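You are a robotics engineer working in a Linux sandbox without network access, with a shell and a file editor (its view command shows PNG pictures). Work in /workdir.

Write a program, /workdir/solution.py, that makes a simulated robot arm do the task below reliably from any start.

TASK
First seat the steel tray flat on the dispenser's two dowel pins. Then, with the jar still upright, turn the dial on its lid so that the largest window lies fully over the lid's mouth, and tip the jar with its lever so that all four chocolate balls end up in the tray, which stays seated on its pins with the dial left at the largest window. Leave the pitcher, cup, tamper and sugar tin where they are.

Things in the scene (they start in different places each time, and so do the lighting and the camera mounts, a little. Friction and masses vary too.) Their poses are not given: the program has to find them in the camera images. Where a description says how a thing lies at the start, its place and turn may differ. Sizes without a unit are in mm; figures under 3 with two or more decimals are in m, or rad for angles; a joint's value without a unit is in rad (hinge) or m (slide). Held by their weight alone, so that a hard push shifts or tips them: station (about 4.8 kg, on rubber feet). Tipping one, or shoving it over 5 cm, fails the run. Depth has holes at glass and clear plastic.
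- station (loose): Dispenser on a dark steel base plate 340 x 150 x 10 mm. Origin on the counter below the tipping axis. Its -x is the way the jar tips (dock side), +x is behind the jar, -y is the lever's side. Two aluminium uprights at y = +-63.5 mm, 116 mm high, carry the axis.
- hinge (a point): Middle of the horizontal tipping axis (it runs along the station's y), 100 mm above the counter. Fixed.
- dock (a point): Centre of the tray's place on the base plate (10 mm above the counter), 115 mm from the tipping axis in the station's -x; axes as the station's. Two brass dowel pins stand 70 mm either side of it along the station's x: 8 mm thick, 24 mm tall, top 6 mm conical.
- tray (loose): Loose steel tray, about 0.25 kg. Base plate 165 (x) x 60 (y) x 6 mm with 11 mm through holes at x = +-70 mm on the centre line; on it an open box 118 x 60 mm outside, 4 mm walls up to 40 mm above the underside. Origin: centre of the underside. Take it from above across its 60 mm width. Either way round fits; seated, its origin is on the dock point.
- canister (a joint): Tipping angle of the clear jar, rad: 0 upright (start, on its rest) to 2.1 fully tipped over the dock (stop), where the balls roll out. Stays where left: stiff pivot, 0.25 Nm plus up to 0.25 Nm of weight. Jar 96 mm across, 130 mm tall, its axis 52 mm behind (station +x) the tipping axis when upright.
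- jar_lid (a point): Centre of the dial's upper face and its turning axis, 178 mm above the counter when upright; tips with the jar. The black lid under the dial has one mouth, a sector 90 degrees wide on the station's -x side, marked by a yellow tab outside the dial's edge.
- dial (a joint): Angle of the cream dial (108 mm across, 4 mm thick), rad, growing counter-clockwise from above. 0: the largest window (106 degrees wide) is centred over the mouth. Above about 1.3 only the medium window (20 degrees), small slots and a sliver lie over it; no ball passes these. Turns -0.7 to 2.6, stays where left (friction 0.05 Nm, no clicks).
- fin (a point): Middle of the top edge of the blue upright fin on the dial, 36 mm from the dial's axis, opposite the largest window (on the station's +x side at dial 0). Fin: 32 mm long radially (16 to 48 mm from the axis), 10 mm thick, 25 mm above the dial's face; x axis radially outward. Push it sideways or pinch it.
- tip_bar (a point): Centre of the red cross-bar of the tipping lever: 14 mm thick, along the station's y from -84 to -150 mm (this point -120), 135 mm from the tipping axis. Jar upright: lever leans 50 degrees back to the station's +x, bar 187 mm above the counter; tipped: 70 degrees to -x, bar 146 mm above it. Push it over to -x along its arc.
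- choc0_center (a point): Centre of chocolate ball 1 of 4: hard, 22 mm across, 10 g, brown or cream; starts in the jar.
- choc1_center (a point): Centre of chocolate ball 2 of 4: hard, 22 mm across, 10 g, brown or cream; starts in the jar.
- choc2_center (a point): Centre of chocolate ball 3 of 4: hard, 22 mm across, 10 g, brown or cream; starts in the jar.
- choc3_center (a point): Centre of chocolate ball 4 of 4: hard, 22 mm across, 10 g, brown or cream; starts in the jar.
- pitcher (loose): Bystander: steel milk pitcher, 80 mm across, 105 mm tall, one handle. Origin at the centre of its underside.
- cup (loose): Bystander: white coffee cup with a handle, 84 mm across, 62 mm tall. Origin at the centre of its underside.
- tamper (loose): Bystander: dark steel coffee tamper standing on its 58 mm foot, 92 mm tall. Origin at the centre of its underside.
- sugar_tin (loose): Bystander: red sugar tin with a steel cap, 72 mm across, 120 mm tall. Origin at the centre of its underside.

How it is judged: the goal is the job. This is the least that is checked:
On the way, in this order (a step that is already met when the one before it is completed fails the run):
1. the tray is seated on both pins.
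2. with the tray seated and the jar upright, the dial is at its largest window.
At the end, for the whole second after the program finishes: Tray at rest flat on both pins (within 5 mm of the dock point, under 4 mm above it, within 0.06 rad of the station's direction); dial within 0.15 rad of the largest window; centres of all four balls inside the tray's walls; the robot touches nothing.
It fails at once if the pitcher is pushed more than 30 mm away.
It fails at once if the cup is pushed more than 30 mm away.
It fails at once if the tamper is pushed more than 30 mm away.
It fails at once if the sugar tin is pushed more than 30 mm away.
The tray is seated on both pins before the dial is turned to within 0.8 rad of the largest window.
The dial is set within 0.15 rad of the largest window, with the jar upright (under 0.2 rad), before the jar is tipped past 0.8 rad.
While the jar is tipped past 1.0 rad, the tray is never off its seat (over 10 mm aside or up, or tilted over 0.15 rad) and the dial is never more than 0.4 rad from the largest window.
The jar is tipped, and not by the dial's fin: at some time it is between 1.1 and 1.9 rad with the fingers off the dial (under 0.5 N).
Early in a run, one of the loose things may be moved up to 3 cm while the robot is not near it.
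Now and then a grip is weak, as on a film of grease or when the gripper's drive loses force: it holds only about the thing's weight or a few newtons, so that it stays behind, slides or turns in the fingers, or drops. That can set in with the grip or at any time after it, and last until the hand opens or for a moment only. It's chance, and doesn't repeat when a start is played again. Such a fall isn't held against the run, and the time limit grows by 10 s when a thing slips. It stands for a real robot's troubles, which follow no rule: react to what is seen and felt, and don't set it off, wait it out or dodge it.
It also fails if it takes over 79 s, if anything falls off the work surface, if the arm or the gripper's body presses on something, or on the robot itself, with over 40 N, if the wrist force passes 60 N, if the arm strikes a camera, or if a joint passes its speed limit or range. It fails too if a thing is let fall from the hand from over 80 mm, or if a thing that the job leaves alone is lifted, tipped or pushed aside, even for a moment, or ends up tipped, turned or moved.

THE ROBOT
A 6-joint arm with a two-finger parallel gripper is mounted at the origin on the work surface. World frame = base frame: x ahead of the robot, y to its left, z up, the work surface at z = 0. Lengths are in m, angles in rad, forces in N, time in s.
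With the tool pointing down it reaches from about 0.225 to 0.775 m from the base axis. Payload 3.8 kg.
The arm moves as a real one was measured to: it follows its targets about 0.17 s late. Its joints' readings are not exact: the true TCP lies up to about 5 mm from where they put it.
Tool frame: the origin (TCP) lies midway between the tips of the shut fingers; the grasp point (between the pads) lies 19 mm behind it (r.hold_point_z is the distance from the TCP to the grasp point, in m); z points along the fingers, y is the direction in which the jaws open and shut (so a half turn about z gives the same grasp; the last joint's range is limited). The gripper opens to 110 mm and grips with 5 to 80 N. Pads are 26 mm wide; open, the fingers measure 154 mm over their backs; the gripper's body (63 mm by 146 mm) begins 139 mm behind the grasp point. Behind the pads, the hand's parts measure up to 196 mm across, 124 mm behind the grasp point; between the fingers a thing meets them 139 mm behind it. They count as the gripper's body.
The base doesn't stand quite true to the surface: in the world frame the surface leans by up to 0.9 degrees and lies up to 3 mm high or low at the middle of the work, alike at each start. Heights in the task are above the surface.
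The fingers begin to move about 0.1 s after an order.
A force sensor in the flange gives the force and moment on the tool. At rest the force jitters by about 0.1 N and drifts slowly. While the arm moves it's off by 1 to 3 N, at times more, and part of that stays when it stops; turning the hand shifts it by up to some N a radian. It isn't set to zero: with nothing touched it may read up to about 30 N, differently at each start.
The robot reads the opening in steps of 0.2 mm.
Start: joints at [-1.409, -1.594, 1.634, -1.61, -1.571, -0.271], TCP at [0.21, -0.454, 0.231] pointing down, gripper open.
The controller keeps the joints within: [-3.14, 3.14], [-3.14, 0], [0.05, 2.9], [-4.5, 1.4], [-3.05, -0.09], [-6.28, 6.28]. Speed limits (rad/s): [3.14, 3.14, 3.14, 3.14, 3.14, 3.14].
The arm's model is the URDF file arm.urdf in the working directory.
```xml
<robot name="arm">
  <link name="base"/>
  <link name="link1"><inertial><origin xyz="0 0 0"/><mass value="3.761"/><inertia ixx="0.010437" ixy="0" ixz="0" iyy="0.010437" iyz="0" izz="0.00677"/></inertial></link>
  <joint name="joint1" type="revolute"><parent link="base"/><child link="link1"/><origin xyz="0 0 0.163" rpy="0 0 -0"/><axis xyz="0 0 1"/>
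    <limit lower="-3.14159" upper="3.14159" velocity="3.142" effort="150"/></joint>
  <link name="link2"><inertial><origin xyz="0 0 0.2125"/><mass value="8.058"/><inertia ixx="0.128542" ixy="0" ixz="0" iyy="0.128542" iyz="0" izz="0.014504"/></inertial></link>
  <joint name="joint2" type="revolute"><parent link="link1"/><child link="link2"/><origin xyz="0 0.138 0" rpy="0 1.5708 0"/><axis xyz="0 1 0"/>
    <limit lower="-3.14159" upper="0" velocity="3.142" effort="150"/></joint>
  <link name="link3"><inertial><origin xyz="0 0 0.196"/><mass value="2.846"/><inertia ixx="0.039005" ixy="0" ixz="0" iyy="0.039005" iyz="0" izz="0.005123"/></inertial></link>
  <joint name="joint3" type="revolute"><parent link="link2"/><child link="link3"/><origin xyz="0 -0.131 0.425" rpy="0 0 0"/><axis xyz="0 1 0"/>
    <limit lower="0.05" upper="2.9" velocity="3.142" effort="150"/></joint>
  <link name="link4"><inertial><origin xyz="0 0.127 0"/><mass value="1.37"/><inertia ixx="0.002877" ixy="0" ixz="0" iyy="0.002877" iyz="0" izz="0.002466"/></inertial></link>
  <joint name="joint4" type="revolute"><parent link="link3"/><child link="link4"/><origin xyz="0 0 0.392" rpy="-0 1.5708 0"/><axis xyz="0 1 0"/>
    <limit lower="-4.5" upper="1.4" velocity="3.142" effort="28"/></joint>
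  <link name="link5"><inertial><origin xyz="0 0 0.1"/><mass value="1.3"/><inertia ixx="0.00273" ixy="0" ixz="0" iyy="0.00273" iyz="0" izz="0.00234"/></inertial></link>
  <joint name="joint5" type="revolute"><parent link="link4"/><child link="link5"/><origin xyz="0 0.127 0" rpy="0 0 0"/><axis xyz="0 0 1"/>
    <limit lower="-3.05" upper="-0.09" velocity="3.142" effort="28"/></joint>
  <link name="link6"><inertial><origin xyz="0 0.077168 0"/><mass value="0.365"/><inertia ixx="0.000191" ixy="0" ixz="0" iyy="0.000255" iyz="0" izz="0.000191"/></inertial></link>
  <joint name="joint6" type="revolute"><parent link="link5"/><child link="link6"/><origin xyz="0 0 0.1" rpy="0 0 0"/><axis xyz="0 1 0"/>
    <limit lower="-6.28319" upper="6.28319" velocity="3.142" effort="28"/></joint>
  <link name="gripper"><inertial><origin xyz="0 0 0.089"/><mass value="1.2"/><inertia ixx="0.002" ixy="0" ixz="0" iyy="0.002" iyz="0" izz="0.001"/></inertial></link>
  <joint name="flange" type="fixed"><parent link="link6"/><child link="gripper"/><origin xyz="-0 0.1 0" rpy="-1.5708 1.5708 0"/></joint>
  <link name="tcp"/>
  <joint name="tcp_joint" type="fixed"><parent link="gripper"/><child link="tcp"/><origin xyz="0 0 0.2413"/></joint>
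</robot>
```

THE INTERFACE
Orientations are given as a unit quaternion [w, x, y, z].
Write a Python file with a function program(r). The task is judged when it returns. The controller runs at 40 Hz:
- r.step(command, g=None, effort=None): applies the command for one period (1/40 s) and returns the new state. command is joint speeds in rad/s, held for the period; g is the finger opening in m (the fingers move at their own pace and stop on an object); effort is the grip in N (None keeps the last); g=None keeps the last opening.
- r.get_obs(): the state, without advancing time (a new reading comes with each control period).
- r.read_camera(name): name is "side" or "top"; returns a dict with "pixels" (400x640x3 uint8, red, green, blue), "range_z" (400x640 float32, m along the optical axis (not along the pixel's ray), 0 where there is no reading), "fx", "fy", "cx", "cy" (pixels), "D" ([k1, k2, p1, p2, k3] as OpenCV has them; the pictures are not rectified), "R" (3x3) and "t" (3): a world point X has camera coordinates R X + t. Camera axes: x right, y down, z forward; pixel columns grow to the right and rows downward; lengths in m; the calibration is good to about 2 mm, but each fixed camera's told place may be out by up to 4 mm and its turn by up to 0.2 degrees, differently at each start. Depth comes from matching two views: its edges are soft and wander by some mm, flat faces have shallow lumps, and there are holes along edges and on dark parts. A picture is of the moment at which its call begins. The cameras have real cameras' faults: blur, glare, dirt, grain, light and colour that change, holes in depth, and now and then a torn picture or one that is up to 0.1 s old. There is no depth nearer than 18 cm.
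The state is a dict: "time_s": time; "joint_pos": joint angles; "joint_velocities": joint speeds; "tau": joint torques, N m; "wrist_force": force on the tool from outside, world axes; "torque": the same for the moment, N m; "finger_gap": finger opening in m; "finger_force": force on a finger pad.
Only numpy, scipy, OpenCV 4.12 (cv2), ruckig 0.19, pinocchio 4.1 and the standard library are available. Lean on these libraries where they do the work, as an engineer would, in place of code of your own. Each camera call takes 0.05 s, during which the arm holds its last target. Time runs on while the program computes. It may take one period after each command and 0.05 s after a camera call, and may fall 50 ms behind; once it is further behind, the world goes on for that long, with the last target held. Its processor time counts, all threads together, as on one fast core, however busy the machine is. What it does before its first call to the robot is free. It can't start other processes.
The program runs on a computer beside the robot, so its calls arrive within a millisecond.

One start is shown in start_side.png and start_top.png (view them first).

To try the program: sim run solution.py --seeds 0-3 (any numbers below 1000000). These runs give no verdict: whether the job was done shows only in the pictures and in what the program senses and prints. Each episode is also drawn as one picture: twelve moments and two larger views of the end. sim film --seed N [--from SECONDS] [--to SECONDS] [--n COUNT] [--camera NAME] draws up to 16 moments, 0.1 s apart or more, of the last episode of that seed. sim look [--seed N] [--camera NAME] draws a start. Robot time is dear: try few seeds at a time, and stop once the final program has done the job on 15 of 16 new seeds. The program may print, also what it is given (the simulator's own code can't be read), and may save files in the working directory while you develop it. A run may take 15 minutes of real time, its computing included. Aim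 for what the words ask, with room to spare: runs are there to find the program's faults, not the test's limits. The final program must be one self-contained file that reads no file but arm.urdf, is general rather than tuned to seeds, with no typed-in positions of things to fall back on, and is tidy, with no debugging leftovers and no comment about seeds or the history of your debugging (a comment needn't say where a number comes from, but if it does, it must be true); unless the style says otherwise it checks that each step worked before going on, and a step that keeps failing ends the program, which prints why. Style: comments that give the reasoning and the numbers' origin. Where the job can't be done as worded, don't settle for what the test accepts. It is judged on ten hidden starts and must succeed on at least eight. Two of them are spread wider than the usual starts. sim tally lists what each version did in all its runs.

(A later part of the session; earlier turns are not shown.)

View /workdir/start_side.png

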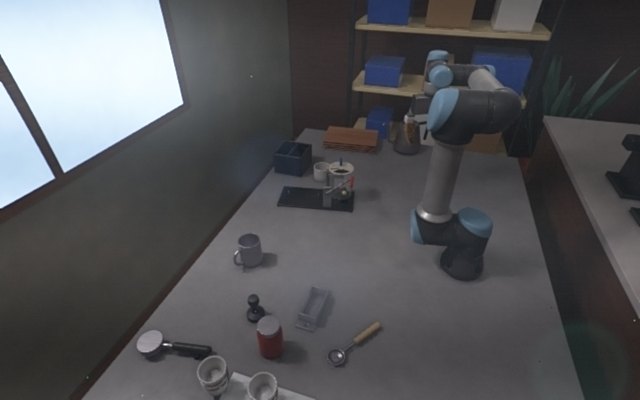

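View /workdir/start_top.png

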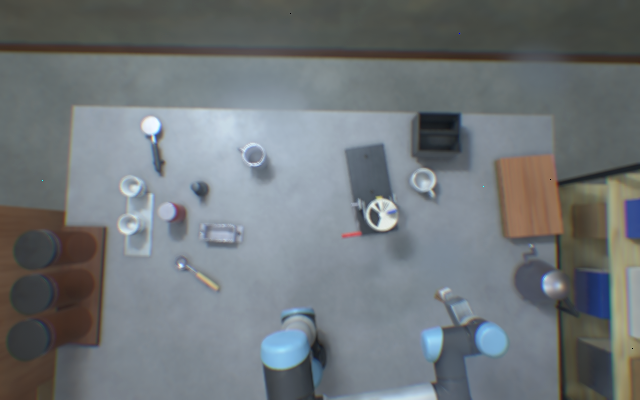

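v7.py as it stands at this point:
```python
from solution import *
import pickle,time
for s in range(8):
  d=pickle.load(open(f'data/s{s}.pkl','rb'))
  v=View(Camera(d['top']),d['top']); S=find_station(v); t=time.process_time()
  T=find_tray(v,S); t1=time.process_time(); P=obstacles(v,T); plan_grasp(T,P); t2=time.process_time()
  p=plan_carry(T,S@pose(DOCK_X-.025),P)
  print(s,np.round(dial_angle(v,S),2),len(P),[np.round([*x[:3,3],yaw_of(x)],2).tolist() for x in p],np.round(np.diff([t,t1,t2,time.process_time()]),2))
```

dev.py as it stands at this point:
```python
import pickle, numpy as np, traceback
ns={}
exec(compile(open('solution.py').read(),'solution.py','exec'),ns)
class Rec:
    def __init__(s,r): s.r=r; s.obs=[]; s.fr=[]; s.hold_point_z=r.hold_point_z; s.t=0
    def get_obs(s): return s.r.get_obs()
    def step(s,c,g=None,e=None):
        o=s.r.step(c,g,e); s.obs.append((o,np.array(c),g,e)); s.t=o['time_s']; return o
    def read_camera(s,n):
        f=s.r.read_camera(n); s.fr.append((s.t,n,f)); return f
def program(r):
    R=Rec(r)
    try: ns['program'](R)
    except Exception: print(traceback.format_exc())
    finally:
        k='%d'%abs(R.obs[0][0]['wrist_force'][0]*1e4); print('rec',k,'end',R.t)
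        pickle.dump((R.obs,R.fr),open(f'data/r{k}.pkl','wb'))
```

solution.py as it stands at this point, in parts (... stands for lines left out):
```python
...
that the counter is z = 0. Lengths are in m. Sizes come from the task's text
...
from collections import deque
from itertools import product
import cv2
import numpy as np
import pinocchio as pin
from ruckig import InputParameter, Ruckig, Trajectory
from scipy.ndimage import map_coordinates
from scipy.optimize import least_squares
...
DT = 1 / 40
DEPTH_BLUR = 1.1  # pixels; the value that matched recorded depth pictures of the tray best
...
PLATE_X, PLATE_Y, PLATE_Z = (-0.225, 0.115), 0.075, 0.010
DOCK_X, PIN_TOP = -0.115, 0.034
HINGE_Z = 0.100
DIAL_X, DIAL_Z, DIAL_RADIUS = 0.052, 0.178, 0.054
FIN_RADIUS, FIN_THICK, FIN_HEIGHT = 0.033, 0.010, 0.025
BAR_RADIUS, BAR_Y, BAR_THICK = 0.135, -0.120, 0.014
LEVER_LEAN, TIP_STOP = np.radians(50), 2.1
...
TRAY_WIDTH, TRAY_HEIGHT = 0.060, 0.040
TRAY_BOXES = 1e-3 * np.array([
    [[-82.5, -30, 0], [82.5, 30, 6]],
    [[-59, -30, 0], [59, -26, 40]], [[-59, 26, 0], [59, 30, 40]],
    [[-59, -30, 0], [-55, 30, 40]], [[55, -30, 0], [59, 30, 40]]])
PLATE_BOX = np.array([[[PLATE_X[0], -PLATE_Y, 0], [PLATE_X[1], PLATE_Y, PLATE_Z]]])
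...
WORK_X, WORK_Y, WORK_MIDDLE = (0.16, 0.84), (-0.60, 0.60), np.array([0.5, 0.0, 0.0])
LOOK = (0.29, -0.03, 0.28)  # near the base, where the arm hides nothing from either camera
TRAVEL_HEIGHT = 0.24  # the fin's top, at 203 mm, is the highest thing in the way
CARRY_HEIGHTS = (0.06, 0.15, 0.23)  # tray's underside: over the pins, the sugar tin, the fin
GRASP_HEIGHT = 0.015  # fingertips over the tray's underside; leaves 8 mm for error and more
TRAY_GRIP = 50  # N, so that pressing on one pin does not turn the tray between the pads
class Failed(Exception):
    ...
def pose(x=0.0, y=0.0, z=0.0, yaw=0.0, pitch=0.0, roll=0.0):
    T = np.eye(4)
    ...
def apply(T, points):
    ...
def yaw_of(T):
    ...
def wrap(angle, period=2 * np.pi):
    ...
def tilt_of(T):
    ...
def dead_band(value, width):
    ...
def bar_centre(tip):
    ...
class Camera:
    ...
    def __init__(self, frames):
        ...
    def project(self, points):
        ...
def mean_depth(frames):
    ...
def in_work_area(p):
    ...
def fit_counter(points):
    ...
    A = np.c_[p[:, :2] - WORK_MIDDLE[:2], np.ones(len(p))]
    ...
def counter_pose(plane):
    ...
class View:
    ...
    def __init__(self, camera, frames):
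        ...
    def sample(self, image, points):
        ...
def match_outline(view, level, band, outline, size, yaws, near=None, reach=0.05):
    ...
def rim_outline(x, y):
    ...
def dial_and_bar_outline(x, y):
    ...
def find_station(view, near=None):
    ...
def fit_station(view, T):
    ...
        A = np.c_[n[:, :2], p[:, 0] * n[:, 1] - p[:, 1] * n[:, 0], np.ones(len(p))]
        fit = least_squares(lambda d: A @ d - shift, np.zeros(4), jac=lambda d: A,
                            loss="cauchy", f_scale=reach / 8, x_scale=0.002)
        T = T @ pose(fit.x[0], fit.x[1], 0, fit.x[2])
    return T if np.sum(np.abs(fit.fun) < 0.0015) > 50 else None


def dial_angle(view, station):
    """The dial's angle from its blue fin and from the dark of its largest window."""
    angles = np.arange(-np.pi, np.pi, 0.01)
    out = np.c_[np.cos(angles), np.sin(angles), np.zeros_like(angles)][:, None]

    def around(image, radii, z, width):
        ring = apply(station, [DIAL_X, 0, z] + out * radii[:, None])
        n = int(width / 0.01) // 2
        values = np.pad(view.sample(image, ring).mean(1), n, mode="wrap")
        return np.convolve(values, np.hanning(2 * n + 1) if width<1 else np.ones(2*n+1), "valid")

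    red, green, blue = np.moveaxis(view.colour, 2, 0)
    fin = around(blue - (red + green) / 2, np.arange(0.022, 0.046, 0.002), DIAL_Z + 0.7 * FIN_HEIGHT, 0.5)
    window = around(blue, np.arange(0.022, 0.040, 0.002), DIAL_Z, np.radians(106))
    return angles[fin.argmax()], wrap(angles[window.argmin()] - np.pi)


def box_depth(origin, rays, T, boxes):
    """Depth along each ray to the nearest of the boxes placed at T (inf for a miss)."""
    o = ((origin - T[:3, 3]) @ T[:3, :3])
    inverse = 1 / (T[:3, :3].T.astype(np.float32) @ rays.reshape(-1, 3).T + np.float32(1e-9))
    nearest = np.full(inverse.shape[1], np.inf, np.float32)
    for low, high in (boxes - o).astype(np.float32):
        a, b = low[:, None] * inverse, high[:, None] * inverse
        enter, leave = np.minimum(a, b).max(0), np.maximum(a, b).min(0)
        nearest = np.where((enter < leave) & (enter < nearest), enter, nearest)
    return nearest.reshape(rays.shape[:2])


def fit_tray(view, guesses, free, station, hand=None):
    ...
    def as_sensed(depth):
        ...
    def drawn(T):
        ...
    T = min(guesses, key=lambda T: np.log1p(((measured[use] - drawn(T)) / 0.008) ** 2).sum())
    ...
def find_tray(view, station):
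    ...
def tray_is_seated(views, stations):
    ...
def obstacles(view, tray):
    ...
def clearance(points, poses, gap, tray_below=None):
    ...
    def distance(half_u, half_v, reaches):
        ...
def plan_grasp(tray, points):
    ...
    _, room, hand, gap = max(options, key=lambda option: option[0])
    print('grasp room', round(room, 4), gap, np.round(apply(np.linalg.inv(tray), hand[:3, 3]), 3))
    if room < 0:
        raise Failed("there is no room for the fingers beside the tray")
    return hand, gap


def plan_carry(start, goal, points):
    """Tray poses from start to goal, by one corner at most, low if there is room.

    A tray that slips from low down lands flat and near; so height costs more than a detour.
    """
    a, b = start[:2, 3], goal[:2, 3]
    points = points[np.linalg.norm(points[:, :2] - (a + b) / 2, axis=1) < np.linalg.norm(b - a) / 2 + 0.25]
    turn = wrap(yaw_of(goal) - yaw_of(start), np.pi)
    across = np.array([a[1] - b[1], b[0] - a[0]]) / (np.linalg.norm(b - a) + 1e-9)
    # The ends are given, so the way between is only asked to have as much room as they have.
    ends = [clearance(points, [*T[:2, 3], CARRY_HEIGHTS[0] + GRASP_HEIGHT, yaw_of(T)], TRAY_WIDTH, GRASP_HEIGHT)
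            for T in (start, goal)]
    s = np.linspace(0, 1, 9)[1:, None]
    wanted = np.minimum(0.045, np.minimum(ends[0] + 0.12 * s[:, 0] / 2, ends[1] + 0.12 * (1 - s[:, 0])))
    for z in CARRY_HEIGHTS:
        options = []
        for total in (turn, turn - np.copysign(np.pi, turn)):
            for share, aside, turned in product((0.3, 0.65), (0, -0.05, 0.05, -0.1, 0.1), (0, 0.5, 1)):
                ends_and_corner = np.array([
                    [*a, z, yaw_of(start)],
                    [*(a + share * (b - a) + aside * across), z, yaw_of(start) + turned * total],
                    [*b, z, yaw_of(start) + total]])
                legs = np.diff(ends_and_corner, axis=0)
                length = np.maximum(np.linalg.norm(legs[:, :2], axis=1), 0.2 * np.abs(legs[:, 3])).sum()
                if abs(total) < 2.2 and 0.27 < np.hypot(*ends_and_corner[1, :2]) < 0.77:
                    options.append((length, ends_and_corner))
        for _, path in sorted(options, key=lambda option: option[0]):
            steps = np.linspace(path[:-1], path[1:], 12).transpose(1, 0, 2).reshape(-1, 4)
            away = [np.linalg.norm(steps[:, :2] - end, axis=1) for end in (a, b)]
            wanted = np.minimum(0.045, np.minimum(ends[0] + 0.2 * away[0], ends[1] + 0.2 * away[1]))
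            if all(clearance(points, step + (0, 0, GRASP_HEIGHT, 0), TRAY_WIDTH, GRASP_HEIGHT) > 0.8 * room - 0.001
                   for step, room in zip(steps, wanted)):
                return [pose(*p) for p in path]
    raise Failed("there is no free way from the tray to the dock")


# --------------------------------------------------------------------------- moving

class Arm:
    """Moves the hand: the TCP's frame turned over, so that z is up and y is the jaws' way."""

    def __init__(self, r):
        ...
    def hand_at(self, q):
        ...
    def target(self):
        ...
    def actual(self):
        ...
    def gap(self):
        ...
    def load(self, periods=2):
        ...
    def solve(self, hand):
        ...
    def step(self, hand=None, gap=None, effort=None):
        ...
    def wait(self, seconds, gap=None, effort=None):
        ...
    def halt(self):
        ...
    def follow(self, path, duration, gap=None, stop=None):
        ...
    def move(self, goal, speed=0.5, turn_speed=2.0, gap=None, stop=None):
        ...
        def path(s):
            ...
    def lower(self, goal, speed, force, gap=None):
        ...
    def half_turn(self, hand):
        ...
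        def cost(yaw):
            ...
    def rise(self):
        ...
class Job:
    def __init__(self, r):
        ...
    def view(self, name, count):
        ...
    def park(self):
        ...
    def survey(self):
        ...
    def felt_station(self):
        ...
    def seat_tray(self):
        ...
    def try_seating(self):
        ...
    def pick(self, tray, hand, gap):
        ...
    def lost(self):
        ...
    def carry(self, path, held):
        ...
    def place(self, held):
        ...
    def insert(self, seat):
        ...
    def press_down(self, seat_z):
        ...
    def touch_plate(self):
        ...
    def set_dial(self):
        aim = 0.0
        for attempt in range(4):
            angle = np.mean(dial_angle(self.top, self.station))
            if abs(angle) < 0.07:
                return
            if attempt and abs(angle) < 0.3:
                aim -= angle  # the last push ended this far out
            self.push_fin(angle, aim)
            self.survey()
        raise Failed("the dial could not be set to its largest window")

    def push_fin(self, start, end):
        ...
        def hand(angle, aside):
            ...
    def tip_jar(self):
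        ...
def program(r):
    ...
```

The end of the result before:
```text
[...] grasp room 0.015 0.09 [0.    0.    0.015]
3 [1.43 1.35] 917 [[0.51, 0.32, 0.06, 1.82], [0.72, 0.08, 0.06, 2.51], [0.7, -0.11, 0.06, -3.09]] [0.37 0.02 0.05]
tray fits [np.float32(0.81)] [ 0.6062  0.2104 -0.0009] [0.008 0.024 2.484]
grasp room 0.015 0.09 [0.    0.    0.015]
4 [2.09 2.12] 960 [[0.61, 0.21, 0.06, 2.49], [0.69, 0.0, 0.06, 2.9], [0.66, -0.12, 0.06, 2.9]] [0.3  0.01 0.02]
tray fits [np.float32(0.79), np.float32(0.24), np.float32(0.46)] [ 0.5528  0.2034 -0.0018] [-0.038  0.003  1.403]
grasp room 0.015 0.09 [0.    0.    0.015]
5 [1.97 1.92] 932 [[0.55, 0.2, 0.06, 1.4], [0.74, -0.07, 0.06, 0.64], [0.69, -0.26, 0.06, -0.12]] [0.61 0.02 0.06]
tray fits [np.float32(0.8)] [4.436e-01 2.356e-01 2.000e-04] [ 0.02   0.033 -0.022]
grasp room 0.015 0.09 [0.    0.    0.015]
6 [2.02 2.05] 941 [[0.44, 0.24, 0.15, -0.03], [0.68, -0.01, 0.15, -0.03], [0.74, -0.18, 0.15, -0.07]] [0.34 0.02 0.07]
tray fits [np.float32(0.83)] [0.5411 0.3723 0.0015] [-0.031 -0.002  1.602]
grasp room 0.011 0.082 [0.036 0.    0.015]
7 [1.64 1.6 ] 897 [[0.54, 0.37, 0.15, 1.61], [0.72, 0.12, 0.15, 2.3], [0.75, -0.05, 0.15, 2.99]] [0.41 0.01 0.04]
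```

```bash
cd /workdir; python3 - <<'E'
s=open('solution.py').read()
def rep(a,b):
    global s
    assert a in s,a
    s=s.replace(a,b)
a=s.index("def plan_carry"); b=s.index("# ---",a)
s=s[:a]+'''def plan_carry(start, goal, points):
    """Tray poses from start to goal by way of one corner: the shortest that keeps a margin.

    A tray that slips from low down lands flat and near, so a detour is better than height.
    """
    a, b = start[:2, 3], goal[:2, 3]
    span = np.linalg.norm(b - a) + 1e-9
    points = points[np.linalg.norm(points[:, :2] - (a + b) / 2, axis=1) < span / 2 + 0.25]
    across = np.array([a[1] - b[1], b[0] - a[0]]) / span
    turn = wrap(yaw_of(goal) - yaw_of(start), np.pi)
    paths = np.array([
        [[*a, 0, yaw_of(start)],
         [*(a + share * (b - a) + aside * across), 0, yaw_of(start) + turned * total],
         [*b, 0, yaw_of(start) + total]]
        for total in (turn, turn - np.copysign(np.pi, turn)) if abs(total) < 2.0
        for share, aside, turned in product((0.3, 0.5, 0.7), np.arange(-3, 4) * 0.04, (0, 0.5, 1))])
    reach = np.hypot(paths[:, 1, 0], paths[:, 1, 1])
    paths = paths[(reach > 0.27) & (reach < 0.81)]
    legs = np.diff(paths, axis=1)
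    lengths = np.maximum(np.hypot(legs[..., 0], legs[..., 1]), 0.2 * np.abs(legs[..., 3])).sum(1)

    def room(step, z):
        return clearance(points, step + (0, 0, z + GRASP_HEIGHT, 0), TRAY_WIDTH, GRASP_HEIGHT)

    for z, margin in product(CARRY_HEIGHTS, (0.035, 0.020)):
        for path in paths[np.argsort(lengths)]:
            steps = np.linspace(path[:-1], path[1:], 12).reshape(-1, 4)
            # The ends are given; near them, the way need only be as free as they are.
            wanted = np.min([room(end, z) - 0.004 + 0.1 * np.linalg.norm(steps[:, :2] - end[:2], axis=1)
                             for end in path[::2]], axis=0).clip(None, margin)
            if all(room(step, z) > least for step, least in zip(steps, wanted)):
                return [pose(x, y, z, yaw) for x, y, _, yaw in path]
    raise Failed("there is no free way from the tray to the dock")


'''+s[b:]
a=s.index("def dial_angle"); b=s.index("def box_depth")
s=s[:a]+'''def dial_angle(view, station):
    """The dial's angle: the way in which its blue fin points."""
    angles = np.arange(-1.0, 3.0, 0.01)
    out = np.c_[np.cos(angles), np.sin(angles), np.zeros_like(angles)][:, None]
    radii = np.arange(0.022, 0.046, 0.002)[:, None]
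    points = apply(station, [DIAL_X, 0, DIAL_Z + 0.7 * FIN_HEIGHT] + out * radii)
    blueness = view.sample(view.colour @ np.float32([-0.5, -0.5, 1]), points).mean(1)
    blueness -= np.median(blueness)
    return angles[np.convolve(blueness, np.hanning(51), "same").argmax()]


'''+s[b:]
rep("np.mean(dial_angle(self.top, self.station))","dial_angle(self.top, self.station)")
open('solution.py','w').write(s)
E
OMP_NUM_THREADS=1 python3 v7.py | grep -v -e fits -e room; sim run dev.py --seeds 0
```

```text
0 1.44 915 [[0.49, 0.29, 0.06, 2.12], [0.76, 0.06, 0.06, 2.87], [0.72, -0.12, 0.06, 2.87]] [0.37 0.01 0.08]
1 2.18 915 [[0.54, 0.29, 0.06, 1.39], [0.67, 0.1, 0.06, 1.39], [0.73, -0.13, 0.06, 0.25]] [0.36 0.01 0.06]
2 1.78 870 [[0.57, 0.28, 0.06, 2.62], [0.67, -0.02, 0.06, 2.93], [0.66, -0.16, 0.06, 2.93]] [0.35 0.01 0.07]
3 1.43 917 [[0.51, 0.32, 0.06, 1.82], [0.71, 0.05, 0.06, 2.51], [0.7, -0.11, 0.06, -3.09]] [0.34 0.01 0.04]
4 2.08 960 [[0.61, 0.21, 0.06, 2.49], [0.71, 0.06, 0.06, 2.49], [0.66, -0.12, 0.06, 2.9]] [0.34 0.01 0.02]
5 1.97 932 [[0.55, 0.2, 0.06, 1.4], [0.73, -0.1, 0.06, 0.64], [0.69, -0.26, 0.06, -0.12]] [0.57 0.01 0.06]
6 2.02 941 [[0.44, 0.24, 0.06, -0.03], [0.75, 0.01, 0.06, -0.03], [0.74, -0.18, 0.06, -0.07]] [0.38 0.02 0.07]
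7 1.64 897 [[0.54, 0.37, 0.15, 1.61], [0.72, 0.09, 0.15, 2.3], [0.75, -0.05, 0.15, 2.99]] [0.42 0.02 0.15]
seed 0: stopped at 52.12 s: the program stopped with an error, or used up its computing time (52.12 s, 1.04 s of it while the program computed)
  peaks (forces smoothed over 0.04 s; joint_speed as a share of its limit): {'wrist_N': 26.53, 'joint_speed': 0.82}
  printed:
    Traceback (most recent call last):
      File "/workdir/dev.py", line 17, in program
        pickle.dump((R.obs,R.fr),open(f'data/r{k}.pkl','wb'))
        ~~~~~~~~~~~^^^^^^^^^^^^^^^^^^^^^^^^^^^^^^^^^^^^^^^^^^
    OSError: [Errno 27] File too large
    t 1.6 station [ 0.5854 -0.0805] 2.8702 side-top [-0.0049 -0.0028] dial 1.44
    tray fits [np.float32(0.82)] [ 4.875e-01  2.912e-01 -2.000e-04] [4.60e-02 1.00e-03 2.14e+00]
    grasp room 0.015 0.09 [-0.     0.     0.015]
    t 4.2 hover 0.89 0.9 [-0.0161  0.0066] -0.011
    t 6.6 station [ 0.5854 -0.0805] 2.8703 side-top [-0.0049 -0.0028] dial 1.44
    seat errors [[-0.0202, 0.0016, -0.0324, 0.2906, 0.201], [-0.0296, 0.034, -0.0319, 0.0939, -0.0747]]
    Seating the tray: it was moved
    tray fits [np.float32(0.83)] [0.4893 0.2759 0.0006] [ 0.039 -0.004  2.133]
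    grasp room 0.015 0.09 [-0.     0.     0.015]
    t 9.0 hover 0.88 0.88 [-0.      0.0002] -0.004
    t 12.1 grip 0.058800000000000005 20.218572914600372
    t 15.1 station [ 0.5854 -0.0806] 2.8703 side-top [-0.005  -0.0028] dial 1.44
    seat errors [[-0.0153, -0.002, -0.0335, 0.1748, 0.1232], [-0.0276, 0.0304, -0.0315, 0.0608, -0.836]]
    Seating the tray: it slipped out of the fingers
    tray fits [np.float32(0.8)] [0.492  0.276  0.0009] [ 0.025 -0.011  2.103]
    grasp room 0.015 0.09 [-0.     0.     0.015]
    t 17.6 hover 0.88 0.87 [ 0.0006 -0.0003] -0.011
    t 20.7 grip 0.057600000000000005 49.86564962538978
    t 24.3 in hand 0.92 [-0.0007  0.0002 -0.0033] -0.046 station moved [ 0.0001 -0.0004] -0.0024
    t 29.5 press 0.0 0.0 0.0023
    t 29.5 seated [-0.0005 -0.0011  0.0023] felt_y -0.0001
    t 31.2 plate 0.0063
    t 33.4 station [ 0.5854 -0.0805] 2.871 side-top [-0.0049 -0.0031] dial 1.43
    seat errors [[0.0002, 0.0015, 0.0007, 0.0123, 0.8273], [-0.0011, 0.0007, 0.0011, 0.0042, 0.5318]]
    t 40.2 station [ 0.5854 -0.0804] 2.8709 side-top [-0.0048 -0.0032] dial -0.03
      tip 0.10 rad 0.0000 gap 0.0400 ff 0.0 Fr -1.0 Ft -0.8
      tip 0.11 rad 0.0000 gap 0.0392 ff 0.0 Fr -0.9 Ft -0.7
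      tip 0.28 rad 0.0010 gap 0.0294 ff 10.0 Fr 21.3 Ft -11.1
      tip 0.42 rad 0.0042 gap 0.0288 ff 10.0 Fr 23.6 Ft -10.2
      tip 0.56 rad 0.0060 gap 0.0114 ff 10.0 Fr -1.3 Ft -4.9
      tip 0.70 rad 0.0056 gap 0.0114 ff 10.0 Fr -4.4 Ft -3.8
      tip 0.84 rad 0.0056 gap 0.0114 ff 10.0 Fr 0.9 Ft -4.7
      tip 0.98 rad 0.0056 gap 0.0114 ff 10.0 Fr 2.4 Ft -4.5
      tip 1.12 rad 0.0056 gap 0.0114 ff 10.0 Fr 1.8 Ft -4.2
      tip 1.23 rad 0.0056 gap 0.0114 ff 10.0 Fr 1.3 Ft -4.1
      tip 1.37 rad 0.0056 gap 0.0114 ff 10.0 Fr 0.3 Ft -2.6
      tip 1.44 rad 0.0056 gap 0.0114 ff 10.0 Fr 0.9 Ft -3.3
      tip 1.48 rad 0.0056 gap 0.0114 ff 10.0 Fr 0.5 Ft -2.6
      tip 1.56 rad 0.0056 gap 0.0114 ff 10.0 Fr -0.9 Ft -1.8
      tip 1.62 rad 0.0056 gap 0.0114 ff 10.0 Fr -1.1 Ft -2.5
      tip 1.68 rad 0.0056 gap 0.0114 ff 10.0 Fr -1.8 Ft -2.2
      tip 1.74 rad 0.0055 gap 0.0114 ff 10.0 Fr -3.2 Ft -2.5
      tip 1.80 rad 0.0053 gap 0.0114 ff 10.0 Fr -3.8 Ft -2.2
      tip 1.86 rad 0.0049 gap 0.0114 ff 10.0 Fr -4.6 Ft -1.4
      tip 1.92 rad 0.0045 gap 0.0114 ff 10.0 Fr -4.3 Ft -1.2
      tip 1.98 rad 0.0041 gap 0.0114 ff 10.0 Fr -4.0 Ft -0.6
    t 48.3 tip 2.0294239669780016 0.0031375932516170143
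    rec 45998 end 51.6167
seed 0 drawn, picture: /workdir/pics/film_11_0.png
1 run
```

View /workdir/pics/film_11_0.png

```bash
cd /workdir; ls -la data; sim film --seed 0 --from 41.5 --to 50 --n 16 --camera side
```

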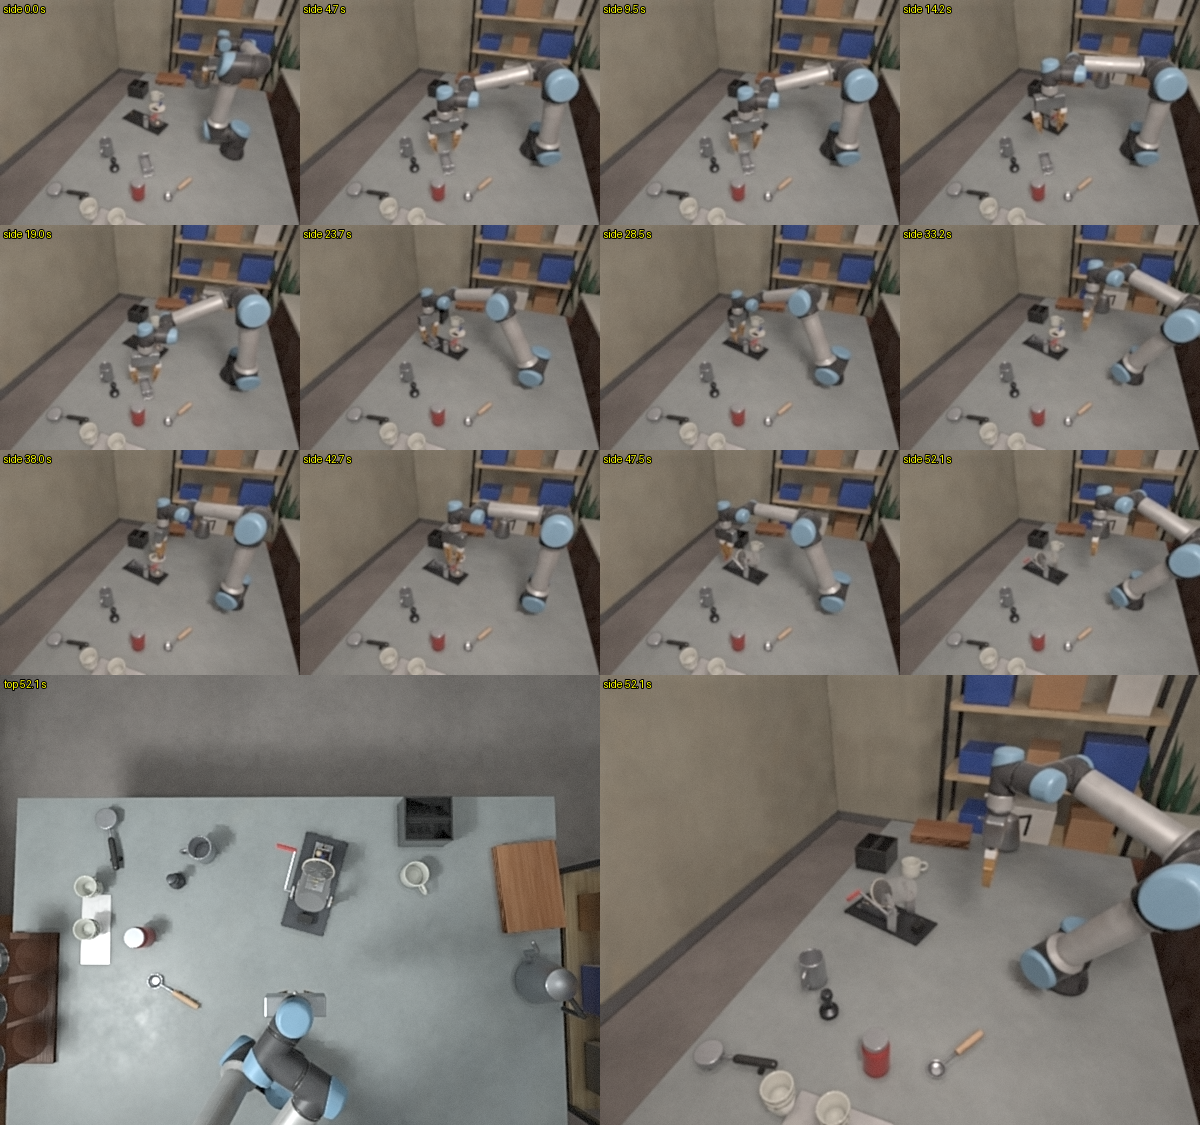

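```text
total 209400
drwxr-xr-x 2 agent agent     4096 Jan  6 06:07 .
drwxr-xr-x 4 agent agent     4096 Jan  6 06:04 ..
-rw-r--r-- 1 agent agent 67108864 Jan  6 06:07 r45998.pkl
-rw-r--r-- 1 agent agent 17924522 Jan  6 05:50 s0.pkl
-rw-r--r-- 1 agent agent 17924522 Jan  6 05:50 s1.pkl
-rw-r--r-- 1 agent agent 17924522 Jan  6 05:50 s2.pkl
-rw-r--r-- 1 agent agent 17924522 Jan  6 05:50 s3.pkl
-rw-r--r-- 1 agent agent 17924522 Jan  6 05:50 s4.pkl
-rw-r--r-- 1 agent agent 17924522 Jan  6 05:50 s5.pkl
-rw-r--r-- 1 agent agent 17924522 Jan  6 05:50 s6.pkl
-rw-r--r-- 1 agent agent 17924522 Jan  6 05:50 s7.pkl
-rw-r--r-- 1 agent agent  3881080 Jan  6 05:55 t1.pkl
picture: /workdir/pics/part_0_0.png
```

View /workdir/pics/part_0_0.png

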